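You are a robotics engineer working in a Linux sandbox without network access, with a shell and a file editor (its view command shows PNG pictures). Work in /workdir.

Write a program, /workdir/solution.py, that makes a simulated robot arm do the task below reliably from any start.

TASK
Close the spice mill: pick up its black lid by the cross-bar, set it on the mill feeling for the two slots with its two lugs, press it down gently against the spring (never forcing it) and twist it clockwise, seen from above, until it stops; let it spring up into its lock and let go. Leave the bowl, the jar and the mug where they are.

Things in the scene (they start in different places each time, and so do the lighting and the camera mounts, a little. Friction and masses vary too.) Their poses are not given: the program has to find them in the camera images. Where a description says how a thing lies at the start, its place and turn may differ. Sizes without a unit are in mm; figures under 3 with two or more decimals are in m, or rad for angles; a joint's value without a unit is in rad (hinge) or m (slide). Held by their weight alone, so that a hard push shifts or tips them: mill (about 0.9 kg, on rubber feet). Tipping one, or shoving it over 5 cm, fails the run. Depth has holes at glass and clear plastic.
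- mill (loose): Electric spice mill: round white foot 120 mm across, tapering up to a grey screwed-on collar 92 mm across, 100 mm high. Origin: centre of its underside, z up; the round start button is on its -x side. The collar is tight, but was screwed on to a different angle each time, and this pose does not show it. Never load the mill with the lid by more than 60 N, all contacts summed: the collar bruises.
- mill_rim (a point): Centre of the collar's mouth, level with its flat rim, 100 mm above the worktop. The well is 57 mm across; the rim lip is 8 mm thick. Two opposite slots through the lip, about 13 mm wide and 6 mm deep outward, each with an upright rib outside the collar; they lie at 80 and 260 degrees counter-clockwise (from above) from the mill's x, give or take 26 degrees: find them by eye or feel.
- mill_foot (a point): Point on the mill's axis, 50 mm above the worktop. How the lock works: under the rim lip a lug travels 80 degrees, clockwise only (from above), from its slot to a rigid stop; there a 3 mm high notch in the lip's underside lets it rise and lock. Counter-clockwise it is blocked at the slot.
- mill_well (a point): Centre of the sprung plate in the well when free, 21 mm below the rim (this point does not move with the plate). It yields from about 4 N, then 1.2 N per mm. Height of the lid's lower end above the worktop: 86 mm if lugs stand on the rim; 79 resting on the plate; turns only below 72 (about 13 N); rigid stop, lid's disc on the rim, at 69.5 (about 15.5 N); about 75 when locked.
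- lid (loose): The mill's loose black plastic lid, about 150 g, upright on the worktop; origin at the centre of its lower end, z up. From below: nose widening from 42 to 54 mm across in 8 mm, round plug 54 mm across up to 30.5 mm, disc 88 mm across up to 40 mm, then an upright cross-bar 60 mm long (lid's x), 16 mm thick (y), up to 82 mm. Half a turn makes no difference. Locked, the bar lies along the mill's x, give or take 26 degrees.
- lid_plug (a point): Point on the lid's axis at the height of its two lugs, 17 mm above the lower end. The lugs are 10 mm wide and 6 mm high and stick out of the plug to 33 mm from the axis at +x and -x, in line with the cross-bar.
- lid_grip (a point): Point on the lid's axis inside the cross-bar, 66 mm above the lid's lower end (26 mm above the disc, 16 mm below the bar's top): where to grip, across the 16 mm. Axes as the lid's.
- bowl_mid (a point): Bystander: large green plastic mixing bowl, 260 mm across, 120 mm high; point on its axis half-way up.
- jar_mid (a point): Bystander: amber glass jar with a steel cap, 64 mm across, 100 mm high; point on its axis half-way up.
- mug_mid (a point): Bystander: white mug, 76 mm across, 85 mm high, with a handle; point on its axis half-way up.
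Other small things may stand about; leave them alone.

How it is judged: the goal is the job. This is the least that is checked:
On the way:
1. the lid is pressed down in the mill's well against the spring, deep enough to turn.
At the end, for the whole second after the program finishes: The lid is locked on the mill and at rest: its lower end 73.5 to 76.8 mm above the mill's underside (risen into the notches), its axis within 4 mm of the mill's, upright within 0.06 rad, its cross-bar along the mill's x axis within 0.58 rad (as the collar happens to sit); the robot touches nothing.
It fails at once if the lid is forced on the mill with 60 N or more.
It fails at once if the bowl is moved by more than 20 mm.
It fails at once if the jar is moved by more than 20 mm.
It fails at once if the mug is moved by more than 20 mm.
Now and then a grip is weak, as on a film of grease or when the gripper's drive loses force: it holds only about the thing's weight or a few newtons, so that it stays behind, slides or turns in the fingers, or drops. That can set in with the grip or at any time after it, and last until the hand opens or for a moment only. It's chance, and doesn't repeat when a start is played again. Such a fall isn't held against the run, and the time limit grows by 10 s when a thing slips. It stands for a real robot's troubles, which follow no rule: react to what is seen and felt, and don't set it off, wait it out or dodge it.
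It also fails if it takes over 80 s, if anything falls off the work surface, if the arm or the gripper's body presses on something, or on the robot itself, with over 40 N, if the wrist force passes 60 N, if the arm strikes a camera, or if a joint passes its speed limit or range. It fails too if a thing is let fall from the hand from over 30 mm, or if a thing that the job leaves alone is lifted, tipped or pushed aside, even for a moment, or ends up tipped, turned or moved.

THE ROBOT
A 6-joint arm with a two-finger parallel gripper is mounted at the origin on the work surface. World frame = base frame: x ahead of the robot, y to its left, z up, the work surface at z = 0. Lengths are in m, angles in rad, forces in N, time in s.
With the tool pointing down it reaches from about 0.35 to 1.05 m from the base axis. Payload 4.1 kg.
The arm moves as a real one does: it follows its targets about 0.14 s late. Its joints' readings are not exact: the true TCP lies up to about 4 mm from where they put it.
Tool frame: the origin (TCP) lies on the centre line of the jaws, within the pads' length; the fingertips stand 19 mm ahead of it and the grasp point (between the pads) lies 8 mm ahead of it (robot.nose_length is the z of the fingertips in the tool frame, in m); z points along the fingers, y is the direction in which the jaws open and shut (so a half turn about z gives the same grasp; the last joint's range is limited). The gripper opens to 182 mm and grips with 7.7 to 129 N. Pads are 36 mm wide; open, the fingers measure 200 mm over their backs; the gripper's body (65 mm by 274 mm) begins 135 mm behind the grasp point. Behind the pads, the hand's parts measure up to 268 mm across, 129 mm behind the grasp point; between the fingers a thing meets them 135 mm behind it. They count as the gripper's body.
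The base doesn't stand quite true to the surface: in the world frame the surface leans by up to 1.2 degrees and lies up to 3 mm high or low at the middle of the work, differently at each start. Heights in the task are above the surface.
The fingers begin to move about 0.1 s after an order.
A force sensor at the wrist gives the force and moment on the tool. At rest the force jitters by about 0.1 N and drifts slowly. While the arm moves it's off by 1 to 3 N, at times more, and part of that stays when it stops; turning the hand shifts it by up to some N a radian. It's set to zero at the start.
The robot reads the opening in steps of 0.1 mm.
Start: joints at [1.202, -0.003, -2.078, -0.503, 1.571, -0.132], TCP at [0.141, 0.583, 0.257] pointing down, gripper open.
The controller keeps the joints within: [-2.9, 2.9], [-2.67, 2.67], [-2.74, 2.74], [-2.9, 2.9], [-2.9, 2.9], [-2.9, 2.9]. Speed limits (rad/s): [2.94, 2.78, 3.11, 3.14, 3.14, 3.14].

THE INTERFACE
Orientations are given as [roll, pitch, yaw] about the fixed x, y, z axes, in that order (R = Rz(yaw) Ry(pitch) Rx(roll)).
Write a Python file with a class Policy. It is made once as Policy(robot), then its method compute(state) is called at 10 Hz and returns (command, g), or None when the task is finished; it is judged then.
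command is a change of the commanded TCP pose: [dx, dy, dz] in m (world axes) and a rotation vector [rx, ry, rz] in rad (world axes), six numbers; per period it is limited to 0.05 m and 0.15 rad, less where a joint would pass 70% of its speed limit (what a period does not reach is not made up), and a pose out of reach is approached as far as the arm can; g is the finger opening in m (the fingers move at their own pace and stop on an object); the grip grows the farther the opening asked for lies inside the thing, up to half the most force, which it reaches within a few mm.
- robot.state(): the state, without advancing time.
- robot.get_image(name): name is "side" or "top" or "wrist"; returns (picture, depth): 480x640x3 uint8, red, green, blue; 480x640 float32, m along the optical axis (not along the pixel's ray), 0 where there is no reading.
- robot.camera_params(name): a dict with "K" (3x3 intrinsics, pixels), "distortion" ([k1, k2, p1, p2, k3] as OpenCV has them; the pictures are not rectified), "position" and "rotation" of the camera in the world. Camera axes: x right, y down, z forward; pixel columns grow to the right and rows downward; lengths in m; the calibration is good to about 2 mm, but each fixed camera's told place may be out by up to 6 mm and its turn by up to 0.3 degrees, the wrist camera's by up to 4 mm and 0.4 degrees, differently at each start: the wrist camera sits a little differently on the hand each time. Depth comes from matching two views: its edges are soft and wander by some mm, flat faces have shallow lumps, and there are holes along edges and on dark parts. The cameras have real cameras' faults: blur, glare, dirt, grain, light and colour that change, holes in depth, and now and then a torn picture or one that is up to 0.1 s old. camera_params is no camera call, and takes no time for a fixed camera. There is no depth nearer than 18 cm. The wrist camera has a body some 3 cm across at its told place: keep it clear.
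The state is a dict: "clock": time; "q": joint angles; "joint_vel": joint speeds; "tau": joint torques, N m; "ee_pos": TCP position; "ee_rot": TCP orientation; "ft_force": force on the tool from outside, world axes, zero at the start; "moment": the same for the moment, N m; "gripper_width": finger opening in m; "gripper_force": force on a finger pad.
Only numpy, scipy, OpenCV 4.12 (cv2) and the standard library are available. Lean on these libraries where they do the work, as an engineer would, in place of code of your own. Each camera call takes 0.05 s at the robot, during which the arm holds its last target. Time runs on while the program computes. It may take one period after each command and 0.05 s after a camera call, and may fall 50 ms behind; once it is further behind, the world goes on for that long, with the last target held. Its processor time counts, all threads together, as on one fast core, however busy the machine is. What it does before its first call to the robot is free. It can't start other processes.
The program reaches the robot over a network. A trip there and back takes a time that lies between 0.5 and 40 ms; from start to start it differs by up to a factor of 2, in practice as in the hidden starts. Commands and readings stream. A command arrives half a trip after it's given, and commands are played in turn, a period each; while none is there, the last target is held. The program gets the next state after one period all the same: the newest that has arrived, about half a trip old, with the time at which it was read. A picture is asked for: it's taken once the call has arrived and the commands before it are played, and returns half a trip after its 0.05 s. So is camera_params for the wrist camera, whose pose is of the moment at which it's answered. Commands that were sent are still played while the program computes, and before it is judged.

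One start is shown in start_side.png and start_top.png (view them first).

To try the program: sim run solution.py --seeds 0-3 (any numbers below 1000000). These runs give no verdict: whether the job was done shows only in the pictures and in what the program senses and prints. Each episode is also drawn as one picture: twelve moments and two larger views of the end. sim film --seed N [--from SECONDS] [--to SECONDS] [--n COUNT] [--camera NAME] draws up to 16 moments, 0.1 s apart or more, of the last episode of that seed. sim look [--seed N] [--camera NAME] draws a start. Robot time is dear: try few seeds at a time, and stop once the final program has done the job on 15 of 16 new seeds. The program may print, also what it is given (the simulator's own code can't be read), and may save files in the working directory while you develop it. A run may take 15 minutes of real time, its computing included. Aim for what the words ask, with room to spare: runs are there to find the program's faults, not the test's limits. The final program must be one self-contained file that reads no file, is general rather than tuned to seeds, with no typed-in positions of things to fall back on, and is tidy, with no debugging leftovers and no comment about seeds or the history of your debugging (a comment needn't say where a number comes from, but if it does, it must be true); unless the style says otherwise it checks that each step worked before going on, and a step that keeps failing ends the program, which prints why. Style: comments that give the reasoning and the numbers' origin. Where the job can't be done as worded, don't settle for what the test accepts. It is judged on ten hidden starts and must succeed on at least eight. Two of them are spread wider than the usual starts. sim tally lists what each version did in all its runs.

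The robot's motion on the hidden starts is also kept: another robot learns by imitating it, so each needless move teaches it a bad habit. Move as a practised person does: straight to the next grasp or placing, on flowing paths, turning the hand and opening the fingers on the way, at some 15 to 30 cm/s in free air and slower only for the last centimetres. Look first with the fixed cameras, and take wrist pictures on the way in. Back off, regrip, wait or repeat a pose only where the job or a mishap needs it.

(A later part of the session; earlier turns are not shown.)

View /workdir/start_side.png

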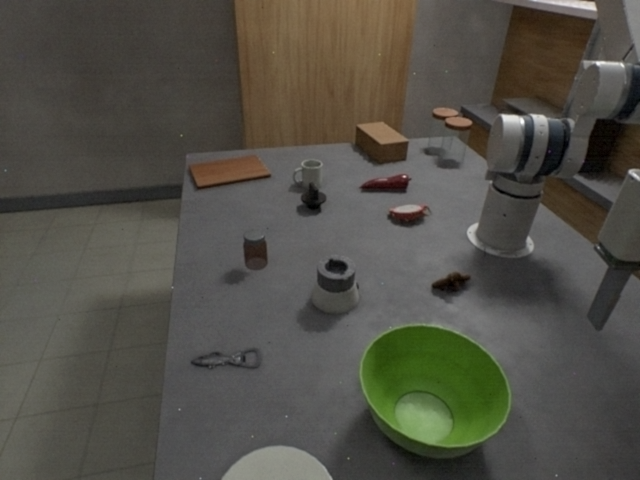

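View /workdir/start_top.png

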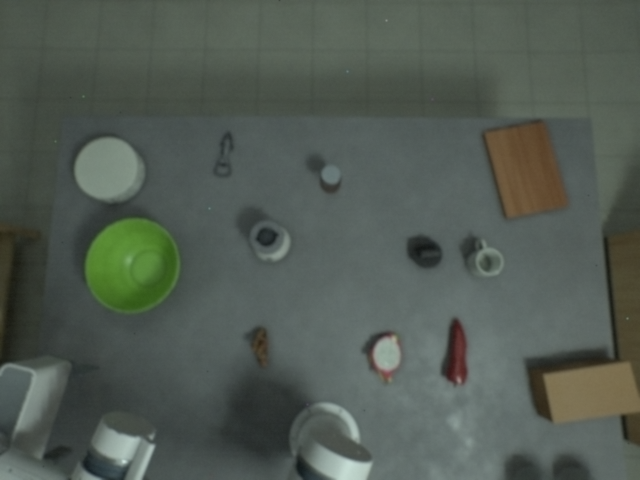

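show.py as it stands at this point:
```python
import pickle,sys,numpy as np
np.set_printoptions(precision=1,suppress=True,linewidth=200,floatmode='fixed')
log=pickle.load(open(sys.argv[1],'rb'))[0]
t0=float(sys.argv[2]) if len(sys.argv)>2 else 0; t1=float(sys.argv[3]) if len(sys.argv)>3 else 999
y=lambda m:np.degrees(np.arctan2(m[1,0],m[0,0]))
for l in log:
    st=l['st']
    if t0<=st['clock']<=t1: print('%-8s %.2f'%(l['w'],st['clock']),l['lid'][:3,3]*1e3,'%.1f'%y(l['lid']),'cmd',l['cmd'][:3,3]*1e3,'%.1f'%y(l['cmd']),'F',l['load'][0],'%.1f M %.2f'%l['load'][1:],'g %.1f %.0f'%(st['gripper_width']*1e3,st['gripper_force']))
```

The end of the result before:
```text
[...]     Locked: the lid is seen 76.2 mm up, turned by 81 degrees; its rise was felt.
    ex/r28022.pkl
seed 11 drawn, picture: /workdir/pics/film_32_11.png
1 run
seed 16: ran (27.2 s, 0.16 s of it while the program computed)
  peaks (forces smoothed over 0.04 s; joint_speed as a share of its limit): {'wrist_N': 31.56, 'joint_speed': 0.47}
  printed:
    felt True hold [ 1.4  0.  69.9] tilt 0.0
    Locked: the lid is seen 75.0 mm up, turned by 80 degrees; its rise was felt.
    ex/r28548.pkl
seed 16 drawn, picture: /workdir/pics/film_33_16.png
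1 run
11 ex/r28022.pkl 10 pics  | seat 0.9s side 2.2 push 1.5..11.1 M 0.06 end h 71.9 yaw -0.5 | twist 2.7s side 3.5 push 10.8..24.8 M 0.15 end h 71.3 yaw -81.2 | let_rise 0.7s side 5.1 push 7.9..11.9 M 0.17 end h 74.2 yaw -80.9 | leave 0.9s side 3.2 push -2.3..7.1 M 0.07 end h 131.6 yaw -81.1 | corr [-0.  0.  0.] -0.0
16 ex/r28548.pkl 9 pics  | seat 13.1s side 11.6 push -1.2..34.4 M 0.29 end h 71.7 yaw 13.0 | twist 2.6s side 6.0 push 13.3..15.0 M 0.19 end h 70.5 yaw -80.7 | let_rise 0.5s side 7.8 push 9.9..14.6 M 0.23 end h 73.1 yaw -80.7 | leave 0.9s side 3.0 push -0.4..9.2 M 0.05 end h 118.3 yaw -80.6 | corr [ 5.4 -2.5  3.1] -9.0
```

```bash
cd /workdir; python3 show.py ex/r28548.pkl 8 23 | cut -c1-110 | grep seat
```

```text
seat     8.58 [ -1.3   0.5 106.5] 2.5 cmd [ 0.0 -0.0 98.0] 0.0 F [-0.0 -0.1] -0.5 M -0.01 g 15.7 64
seat     8.68 [ -0.2   0.1 103.4] 0.8 cmd [ 0.0 -0.0 95.0] 0.0 F [ 0.0 -0.0] -0.2 M -0.02 g 15.7 64
seat     8.78 [  0.3  -0.1 100.1] 0.2 cmd [ 0.0 -0.0 92.0] 0.0 F [ 0.1 -0.0] -0.4 M 0.00 g 15.7 64
seat     8.88 [ 0.2  0.2 96.6] 0.1 cmd [ 0.0 -0.0 89.7] 0.0 F [ 0.0 -0.0] 0.1 M 0.00 g 15.7 64
seat     8.98 [ 0.2  0.2 93.5] 0.0 cmd [-0.1  0.0 88.0] 0.0 F [-1.5  0.1] 1.5 M -0.00 g 15.7 64
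seat     9.08 [ 0.1  0.4 90.9] 0.0 cmd [-0.2  0.1 86.8] 0.0 F [-2.3  0.2] 0.2 M 0.01 g 15.7 64
seat     9.18 [-0.1  0.6 88.8] 0.0 cmd [-0.4  0.2 85.8] 0.0 F [-2.8  0.0] 0.6 M 0.00 g 15.7 64
seat     9.28 [-0.1  0.6 87.6] 0.0 cmd [-0.6  0.4 84.8] 0.0 F [-3.2  0.0] 0.7 M -0.00 g 15.7 64
seat     9.38 [-0.1  0.6 86.7] 0.0 cmd [-0.8  0.5 83.8] 0.0 F [-3.4  0.0] 0.7 M 0.03 g 15.7 64
seat     9.48 [ 0.1  0.5 86.0] 0.0 cmd [-1.4  0.9 84.1] 0.0 F [-7.3  0.1] 9.6 M 0.03 g 15.7 64
seat     9.58 [ 0.4  0.2 85.9] 0.0 cmd [-2.1  1.3 85.0] -1.2 F [-11.5   0.0] 17.0 M 0.04 g 15.7 64
seat     9.68 [ 0.3  0.3 85.8] -0.2 cmd [-2.7  1.7 86.3] -2.4 F [-11.6   0.7] 22.4 M 0.17 g 15.7 64
seat     9.78 [ 0.1  0.4 85.7] -0.9 cmd [-3.5  2.4 87.7] -3.6 F [-10.2   2.7] 25.4 M 0.29 g 15.7 64
seat     9.94 [-0.3  0.6 86.0] -2.3 cmd [-3.5  2.4 87.7] -4.8 F [-0.8  0.9] 5.7 M 0.03 g 15.7 64
seat     10.04 [-0.9  1.0 86.5] -3.3 cmd [-3.5  2.4 86.7] -4.8 F [0.0 0.0] -0.2 M 0.01 g 15.7 64
seat     10.14 [-2.1  1.8 86.9] -4.3 cmd [-3.5  2.4 85.7] -4.8 F [-0.1  0.0] -0.3 M -0.01 g 15.7 64
seat     10.24 [-2.4  2.0 87.1] -4.7 cmd [-3.5  2.4 84.7] -4.8 F [0.1 0.0] -0.5 M -0.01 g 15.7 64
seat     10.34 [-2.9  2.4 86.6] -4.8 cmd [-3.5  2.4 83.7] -4.8 F [ 0.7 -0.1] -0.3 M -0.00 g 15.7 64
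seat     10.44 [-3.1  2.6 86.4] -4.8 cmd [-3.1  2.2 82.7] -4.8 F [ 4.4 -0.1] 0.6 M -0.01 g 15.7 64
seat     10.54 [-3.3  2.7 86.2] -4.8 cmd [-2.9  2.0 81.7] -4.8 F [ 3.1 -0.1] 1.8 M -0.01 g 15.7 64
seat     10.64 [-2.7  2.3 86.0] -4.8 cmd [-3.3  2.3 82.4] -6.0 F [-5.1 -0.0] 15.0 M -0.01 g 15.7 64
seat     10.74 [-1.8  1.6 85.8] -5.0 cmd [-3.8  2.6 83.9] -7.2 F [-6.5 -0.0] 24.4 M 0.09 g 15.7 64
seat     10.84 [-1.7  1.5 85.9] -5.8 cmd [-3.8  2.6 85.1] -8.4 F [-1.2 -0.2] 20.6 M 0.12 g 15.7 64
seat     10.94 [-1.7  1.4 85.9] -6.9 cmd [-3.9  2.6 86.3] -7.2 F [-0.9 -0.2] 20.9 M 0.14 g 15.7 64
seat     11.04 [-1.7  1.4 86.0] -7.7 cmd [-3.9  2.6 86.8] -6.0 F [-0.1 -0.1] 12.3 M 0.04 g 15.7 64
seat     11.14 [-2.2  1.8 86.1] -7.6 cmd [-3.8  2.6 86.8] -4.8 F [1.4 0.1] 6.1 M -0.01 g 15.7 64
seat     11.24 [-3.0  2.4 86.1] -6.6 cmd [-3.8  2.6 86.9] -3.6 F [ 0.4 -0.1] 7.1 M -0.02 g 15.7 64
seat     11.34 [-3.4  2.8 86.2] -5.3 cmd [-3.4  2.4 85.9] -3.6 F [4.8 0.9] 2.1 M -0.04 g 15.7 64
seat     11.44 [-3.8  3.1 86.2] -4.3 cmd [-3.1  2.2 84.9] -3.6 F [4.2 0.8] 2.4 M -0.05 g 15.7 64
seat     11.54 [-3.8  3.1 86.1] -3.8 cmd [-2.9  2.0 83.9] -3.6 F [4.1 0.8] 2.9 M -0.07 g 15.7 64
seat     11.64 [-3.8  3.1 86.1] -3.7 cmd [-2.6  1.9 82.9] -3.6 F [4.2 0.8] 2.7 M -0.07 g 15.7 64
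seat     11.74 [-3.8  3.1 86.0] -3.7 cmd [-2.3  1.7 83.6] -2.4 F [3.3 0.8] 14.8 M -0.06 g 15.7 64
seat     11.84 [-3.3  2.7 85.7] -3.5 cmd [-3.0  2.2 85.1] -1.2 F [-9.3  0.9] 34.4 M -0.12 g 15.7 64
seat     11.94 [-3.2  2.7 85.7] -2.7 cmd [-3.2  2.3 86.6] -0.0 F [-3.4  0.8] 30.3 M -0.23 g 15.7 64
seat     12.04 [-3.1  2.7 85.7] -1.6 cmd [-3.2  2.4 88.1] 1.2 F [-1.1  0.4] 29.1 M -0.24 g 15.7 64
seat     12.14 [-3.2  2.7 85.8] -0.4 cmd [-3.2  2.4 88.9] 2.4 F [0.0 0.2] 16.7 M -0.11 g 15.7 64
seat     12.24 [-4.0  3.4 86.0] 0.8 cmd [-2.7  2.0 89.2] 3.6 F [7.1 0.9] 9.0 M -0.11 g 15.7 64
seat     12.34 [-4.8  4.0 86.0] 2.0 cmd [-2.3  1.8 89.3] 4.8 F [5.5 1.1] 7.4 M -0.12 g 15.7 64
seat     12.44 [-5.0  4.2 86.1] 3.2 cmd [-1.9  1.6 89.1] 6.0 F [5.1 1.1] 3.9 M -0.07 g 15.7 64
seat     12.54 [-5.0  4.2 86.3] 4.4 cmd [-1.7  1.5 88.1] 6.0 F [2.7 0.1] -0.2 M -0.01 g 15.7 64
seat     12.64 [-4.3  3.6 87.1] 5.4 cmd [-1.7  1.5 87.1] 6.0 F [ 0.1 -0.1] -0.4 M -0.00 g 15.7 64
seat     12.74 [-3.3  2.9 88.0] 5.8 cmd [-1.7  1.5 86.1] 6.0 F [ 0.1 -0.2] -0.3 M 0.01 g 15.7 64
seat     12.84 [-3.0  2.7 88.3] 5.9 cmd [-1.7  1.5 85.1] 6.0 F [ 0.2 -0.0] 0.3 M 0.01 g 15.7 64
seat     12.94 [-2.9  2.7 87.4] 5.9 cmd [-1.7  1.5 84.1] 6.0 F [ 0.1 -0.1] 0.1 M 0.00 g 15.7 64
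seat     13.04 [-2.1  2.1 86.5] 5.9 cmd [-2.0  1.7 83.1] 6.0 F [-4.5 -0.3] 0.6 M 0.00 g 15.7 64
seat     13.14 [-1.2  1.4 85.9] 6.0 cmd [-2.5  2.0 83.3] 7.2 F [-6.2 -0.0] 7.7 M 0.04 g 15.7 64
seat     13.24 [-0.5  0.9 85.9] 6.1 cmd [-3.0  2.3 83.5] 6.0 F [-6.9 -0.4] 9.0 M 0.00 g 15.7 64
seat     13.34 [-0.4  0.8 86.0] 6.6 cmd [-3.4  2.5 83.3] 4.8 F [-4.4 -1.4] 3.8 M -0.03 g 15.7 64
seat     13.44 [-0.2  0.8 86.0] 6.4 cmd [-3.7  2.7 82.3] 4.9 F [-4.4  0.2] 1.9 M 0.09 g 15.7 64
seat     13.54 [-0.1  0.6 86.1] 5.4 cmd [-3.9  2.8 81.3] 4.9 F [-3.0 -0.2] 2.2 M 0.06 g 15.7 64
seat     13.64 [-0.1  0.6 85.8] 5.1 cmd [-4.0  2.9 81.8] 3.7 F [-1.9  0.1] 12.0 M 0.11 g 15.7 64
seat     13.74 [-0.0  0.6 85.6] 4.8 cmd [-4.2  3.0 82.5] 2.5 F [-3.2  0.5] 15.3 M 0.15 g 15.7 64
seat     13.84 [-0.0  0.6 85.6] 4.0 cmd [-4.4  3.2 83.4] 1.3 F [-3.3  1.0] 16.5 M 0.14 g 15.7 64
seat     13.94 [-0.0  0.5 85.7] 2.9 cmd [-4.6  3.4 84.4] 0.1 F [-3.8  1.0] 18.4 M 0.17 g 15.7 64
seat     14.04 [-0.0  0.5 85.8] 1.7 cmd [-4.9  3.5 84.9] -1.1 F [-3.5  1.1] 12.9 M 0.16 g 15.7 64
seat     14.14 [-0.1  0.5 86.2] 0.5 cmd [-4.9  3.6 83.9] -1.1 F [-1.7 -0.3] 2.7 M 0.05 g 15.7 64
seat     14.24 [-1.1  1.3 86.2] -0.6 cmd [-4.8  3.6 83.9] -2.3 F [ 1.0 -0.4] 4.6 M 0.02 g 15.7 64
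seat     14.39 [-2.1  2.0 86.2] -1.2 cmd [-4.7  3.5 84.0] -3.5 F [ 1.5 -1.0] 7.8 M 0.04 g 15.7 64
seat     14.49 [-2.2  2.0 86.1] -2.1 cmd [-4.8  3.3 84.2] -4.7 F [ 0.7 -2.6] 8.6 M 0.06 g 15.7 64
seat     14.59 [-2.2  1.9 86.1] -3.2 cmd [-4.9  3.2 84.4] -5.9 F [ 0.5 -2.8] 8.9 M 0.07 g 15.7 64
seat     14.69 [-2.2  1.9 86.1] -4.4 cmd [-5.0  3.0 84.7] -7.1 F [ 0.5 -2.8] 9.2 M 0.06 g 15.7 64
seat     14.79 [-2.3  2.0 86.2] -5.5 cmd [-5.0  2.9 84.7] -8.3 F [ 1.2 -1.6] 6.7 M 0.06 g 15.7 64
seat     14.89 [-2.6  2.2 86.3] -6.7 cmd [-4.9  2.7 84.6] -9.5 F [ 2.4 -1.6] 4.7 M 0.05 g 15.7 64
seat     14.99 [-2.9  2.3 86.3] -7.9 cmd [-4.7  2.4 84.5] -10.7 F [ 4.9 -2.1] 4.1 M 0.06 g 15.7 64
seat     15.09 [-3.0  2.4 86.3] -9.1 cmd [-4.4  2.0 84.4] -11.9 F [ 5.1 -2.1] 5.0 M 0.05 g 15.7 64
seat     15.19 [-3.0  2.3 86.3] -10.3 cmd [-4.0  1.7 84.3] -13.1 F [ 5.2 -1.6] 4.8 M 0.04 g 15.7 64
seat     15.29 [-3.0  2.3 86.3] -11.5 cmd [-3.7  1.4 84.2] -14.3 F [ 5.2 -1.8] 4.3 M 0.04 g 15.7 64
seat     15.39 [-3.0  2.3 86.3] -12.7 cmd [-3.4  1.0 84.0] -15.5 F [ 5.3 -1.8] 4.4 M 0.03 g 15.7 64
seat     15.49 [-3.0  2.2 86.3] -13.9 cmd [-3.1  0.7 83.9] -16.7 F [ 5.3 -1.7] 4.9 M 0.02 g 15.7 64
seat     15.59 [-3.1  2.2 86.2] -15.1 cmd [-2.9  0.4 83.8] -17.9 F [ 3.7 -2.0] 4.2 M 0.03 g 15.7 64
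seat     15.69 [-3.1  2.2 86.2] -16.3 cmd [-2.7  0.1 83.9] -16.7 F [ 4.0 -2.4] 7.5 M 0.06 g 15.7 64
seat     15.79 [-3.0  2.1 85.9] -17.1 cmd [-2.5 -0.1 85.4] -15.5 F [ 3.3 -1.5] 30.0 M 0.21 g 15.7 64
seat     15.89 [-2.9  2.1 85.9] -17.0 cmd [-2.5 -0.2 86.9] -14.3 F [ 0.1 -1.3] 24.0 M 0.07 g 15.7 64
seat     15.99 [-2.9  2.1 86.0] -16.1 cmd [-2.4 -0.2 88.1] -13.1 F [1.9 0.4] 21.9 M -0.18 g 15.7 64
seat     16.09 [-3.0  2.3 86.0] -15.0 cmd [-2.0 -0.5 89.0] -11.9 F [5.8 1.2] 17.0 M -0.19 g 15.7 64
seat     16.19 [-3.2  2.5 86.1] -13.8 cmd [-1.4 -0.7 89.6] -10.7 F [7.3 1.7] 13.7 M -0.17 g 15.7 64
seat     16.29 [-3.4  2.7 86.1] -12.6 cmd [-0.7 -1.1 90.0] -9.5 F [8.4 1.6] 10.4 M -0.15 g 15.7 64
seat     16.39 [-3.6  2.9 86.1] -11.4 cmd [-0.1 -1.4 90.0] -8.3 F [7.1 1.2] 6.8 M -0.07 g 15.7 64
seat     16.49 [-3.6  2.9 86.2] -10.2 cmd [ 0.3 -1.7 89.0] -8.4 F [ 5.9 -0.0] 3.5 M -0.09 g 15.7 64
seat     16.59 [-3.5  2.8 86.4] -9.1 cmd [ 0.5 -1.8 88.0] -8.4 F [3.1 0.5] -1.0 M -0.01 g 15.7 64
seat     16.69 [-2.5  2.1 87.5] -8.7 cmd [ 0.5 -1.8 87.0] -8.4 F [-0.0  0.0] -0.2 M -0.01 g 15.7 64
seat     16.79 [-1.4  1.3 87.9] -8.5 cmd [ 0.5 -1.8 86.0] -8.4 F [ 0.0 -0.1] 0.5 M 0.00 g 15.7 64
seat     16.89 [-1.4  1.3 86.6] -8.4 cmd [ 0.5 -1.8 85.0] -8.4 F [-0.0 -0.1] 0.2 M 0.01 g 15.7 64
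seat     16.99 [-0.3  0.5 86.2] -8.4 cmd [-0.2 -1.4 85.7] -7.2 F [-9.0  0.6] 14.7 M 0.05 g 15.7 64
seat     17.09 [ 0.3  0.0 86.1] -8.2 cmd [-0.8 -0.9 86.5] -6.0 F [-9.0 -0.4] 15.0 M -0.05 g 15.7 64
seat     17.19 [ 0.3  0.0 86.1] -7.4 cmd [-1.3 -0.8 86.8] -4.8 F [-5.2 -2.1] 10.7 M -0.10 g 15.7 64
seat     17.29 [ 0.1  0.1 86.0] -6.3 cmd [-1.9 -0.7 87.1] -3.6 F [-5.2 -2.1] 10.8 M -0.11 g 15.7 64
seat     17.45 [ 0.1  0.1 86.0] -4.9 cmd [-2.3 -0.5 87.4] -2.4 F [-5.1 -1.9] 10.1 M -0.09 g 15.7 64
seat     17.55 [ 0.1  0.1 86.1] -3.8 cmd [-2.7 -0.4 87.4] -1.2 F [-4.5 -1.6] 5.5 M -0.08 g 15.7 64
seat     17.65 [ 0.3  0.1 86.8] -2.6 cmd [-2.9 -0.2 86.4] -1.2 F [-3.4 -0.4] -1.2 M 0.02 g 15.7 64
seat     17.75 [ 0.8 -0.3 88.3] -1.6 cmd [-3.2 -0.1 85.4] -1.2 F [-3.4 -0.2] -1.1 M 0.00 g 15.7 64
seat     17.85 [ 0.8 -0.3 89.0] -1.2 cmd [-3.2 -0.1 84.4] -1.2 F [-0.2 -0.0] 0.3 M -0.01 g 15.7 64
seat     17.95 [-0.9  1.0 87.4] -1.1 cmd [-3.2 -0.1 83.4] -1.2 F [ 0.1 -0.0] -0.1 M 0.00 g 15.7 64
seat     18.05 [-1.4  1.4 86.5] -1.1 cmd [-3.2 -0.1 82.4] -1.2 F [-0.0 -0.1] -0.2 M 0.01 g 15.7 64
seat     18.15 [-1.2  1.3 86.4] -1.1 cmd [-3.2 -0.1 81.4] -1.2 F [-0.1 -0.1] 0.2 M -0.00 g 15.7 64
seat     18.25 [-0.9  1.0 86.3] -1.1 cmd [-3.2 -0.1 80.4] -1.2 F [-0.1  0.1] 0.1 M -0.01 g 15.7 64
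seat     18.35 [-0.5 -0.4 85.9] -1.2 cmd [-3.5  0.1 81.3] -0.0 F [-4.3  1.1] 16.9 M 0.02 g 15.7 64
seat     18.45 [ 0.0 -1.3 85.7] -1.0 cmd [-4.0  0.7 82.8] 1.2 F [-8.8  2.6] 26.5 M -0.11 g 15.7 64
seat     18.55 [ 0.0 -1.3 85.7] -0.2 cmd [-4.4  1.2 84.2] 2.4 F [-5.9  2.5] 23.7 M -0.17 g 15.7 64
seat     18.65 [ 0.0 -1.3 85.7] 0.8 cmd [-4.7  1.6 85.5] 3.6 F [-5.4  2.7] 22.8 M -0.16 g 15.7 64
seat     18.75 [-0.3 -1.0 85.9] 2.0 cmd [-4.6  1.7 85.6] 4.8 F [-0.9  1.8] 7.3 M 0.02 g 15.7 64
seat     18.85 [-1.4 -0.3 86.2] 3.2 cmd [-4.6  1.7 84.6] 4.8 F [0.8 0.1] 3.4 M 0.01 g 15.7 64
seat     18.95 [-2.4  0.5 86.2] 4.2 cmd [-4.3  1.6 83.6] 4.8 F [3.9 1.5] 1.0 M -0.02 g 15.7 64
seat     19.05 [-2.7  0.8 86.1] 4.6 cmd [-3.9  1.5 83.6] 6.0 F [4.7 2.0] 5.0 M -0.05 g 15.7 64
seat     19.15 [-2.7  0.8 86.1] 4.9 cmd [-3.4  1.4 83.5] 7.2 F [4.9 2.7] 5.6 M -0.08 g 15.7 64
seat     19.25 [-2.7  0.9 86.1] 5.7 cmd [-3.1  1.5 83.4] 8.4 F [3.1 3.4] 4.6 M -0.08 g 15.7 64
seat     19.35 [-2.7  0.9 86.1] 6.8 cmd [-2.7  1.6 83.3] 9.6 F [3.3 3.2] 4.6 M -0.06 g 15.7 64
seat     19.45 [-2.7  0.9 86.0] 8.0 cmd [-2.4  1.6 83.3] 10.8 F [3.5 3.1] 5.4 M -0.05 g 15.7 64
seat     19.55 [-2.8  1.0 85.5] 9.1 cmd [-1.8  1.6 84.0] 12.0 F [5.6 3.5] 15.2 M -0.12 g 15.7 64
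seat     19.65 [-3.0  1.2 85.0] 10.3 cmd [-1.3  1.8 84.6] 13.2 F [4.1 4.5] 13.9 M -0.13 g 15.7 64
seat     19.75 [-3.3  1.4 84.5] 11.5 cmd [-1.2  1.7 83.3] 13.2 F [2.3 0.9] -0.5 M -0.01 g 15.7 64
seat     19.85 [-3.9  1.8 83.7] 12.5 cmd [-0.9  1.5 81.9] 13.2 F [ 3.8 -0.1] 1.0 M 0.06 g 15.7 64
seat     19.95 [-4.4  2.2 82.2] 12.8 cmd [-0.6  1.3 80.5] 13.2 F [ 4.2 -0.2] 1.2 M 0.05 g 15.7 64
seat     20.05 [-5.1  2.7 80.0] 12.9 cmd [-0.3  1.2 79.1] 13.2 F [ 4.0 -0.6] 0.7 M 0.03 g 15.7 64
seat     20.15 [-5.1  2.8 78.3] 13.0 cmd [-0.3  1.2 77.7] 13.2 F [-0.5 -0.5] 5.1 M 0.03 g 15.7 64
seat     20.25 [-4.1  2.0 77.5] 13.0 cmd [-0.4  1.2 76.3] 13.2 F [-1.1 -0.0] 5.5 M 0.00 g 15.7 64
seat     20.35 [-2.9  1.2 77.0] 13.0 cmd [-0.6  1.4 75.0] 13.2 F [-3.8  1.3] 7.3 M 0.01 g 15.7 64
seat     20.45 [-2.3  0.8 76.3] 13.0 cmd [-1.1  1.9 74.0] 13.2 F [-7.8  2.5] 9.2 M -0.01 g 15.7 64
seat     20.55 [-1.5  0.2 75.9] 13.0 cmd [-1.6  2.3 73.0] 13.2 F [-7.0  0.9] 9.4 M 0.02 g 15.7 64
seat     20.65 [-0.7 -0.4 75.9] 13.0 cmd [-2.1  2.6 71.9] 13.2 F [-6.7  0.3] 7.1 M -0.01 g 15.7 64
seat     20.75 [ 0.0 -1.0 76.1] 13.0 cmd [-2.6  2.9 70.7] 13.2 F [-6.2  0.3] 5.7 M 0.02 g 15.7 64
seat     20.85 [ 0.8 -1.6 76.2] 13.0 cmd [-3.1  3.2 69.5] 13.2 F [-6.5  0.4] 5.6 M 0.01 g 15.7 64
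seat     20.95 [ 1.6 -2.1 76.2] 13.0 cmd [-3.6  3.6 68.4] 13.2 F [-7.3  0.4] 8.8 M 0.01 g 15.7 64
seat     21.05 [ 1.5 -2.0 75.4] 13.0 cmd [-4.0  3.8 67.5] 13.2 F [-4.6  0.5] 9.4 M 0.01 g 15.7 64
seat     21.15 [ 1.5 -2.0 74.8] 13.0 cmd [-4.1  3.9 66.6] 13.2 F [-2.9  0.5] 9.8 M 0.01 g 15.7 64
seat     21.25 [ 1.5 -2.0 74.1] 13.0 cmd [-4.2  4.0 66.0] 13.2 F [-2.0  0.3] 10.5 M -0.02 g 15.7 64
seat     21.35 [ 1.5 -2.0 73.4] 13.0 cmd [-4.3  4.0 65.4] 13.2 F [-1.6  0.2] 11.3 M -0.01 g 15.7 64
seat     21.45 [ 1.5 -2.0 72.9] 13.0 cmd [-4.4  4.1 65.0] 13.2 F [-1.6  0.1] 11.6 M -0.01 g 15.7 64
seat     21.55 [ 1.5 -2.0 72.4] 13.0 cmd [-4.5  4.1 64.6] 13.2 F [-1.6  0.0] 12.3 M -0.01 g 15.7 64
seat     21.65 [ 1.5 -2.0 72.0] 13.0 cmd [-4.6  4.2 64.2] 13.2 F [-1.6 -0.0] 12.9 M 0.01 g 15.7 64
seat     21.75 [ 1.5 -2.0 71.7] 13.0 cmd [-4.6  4.2 63.8] 13.2 F [-1.6 -0.1] 13.0 M -0.01 g 15.7 64
```

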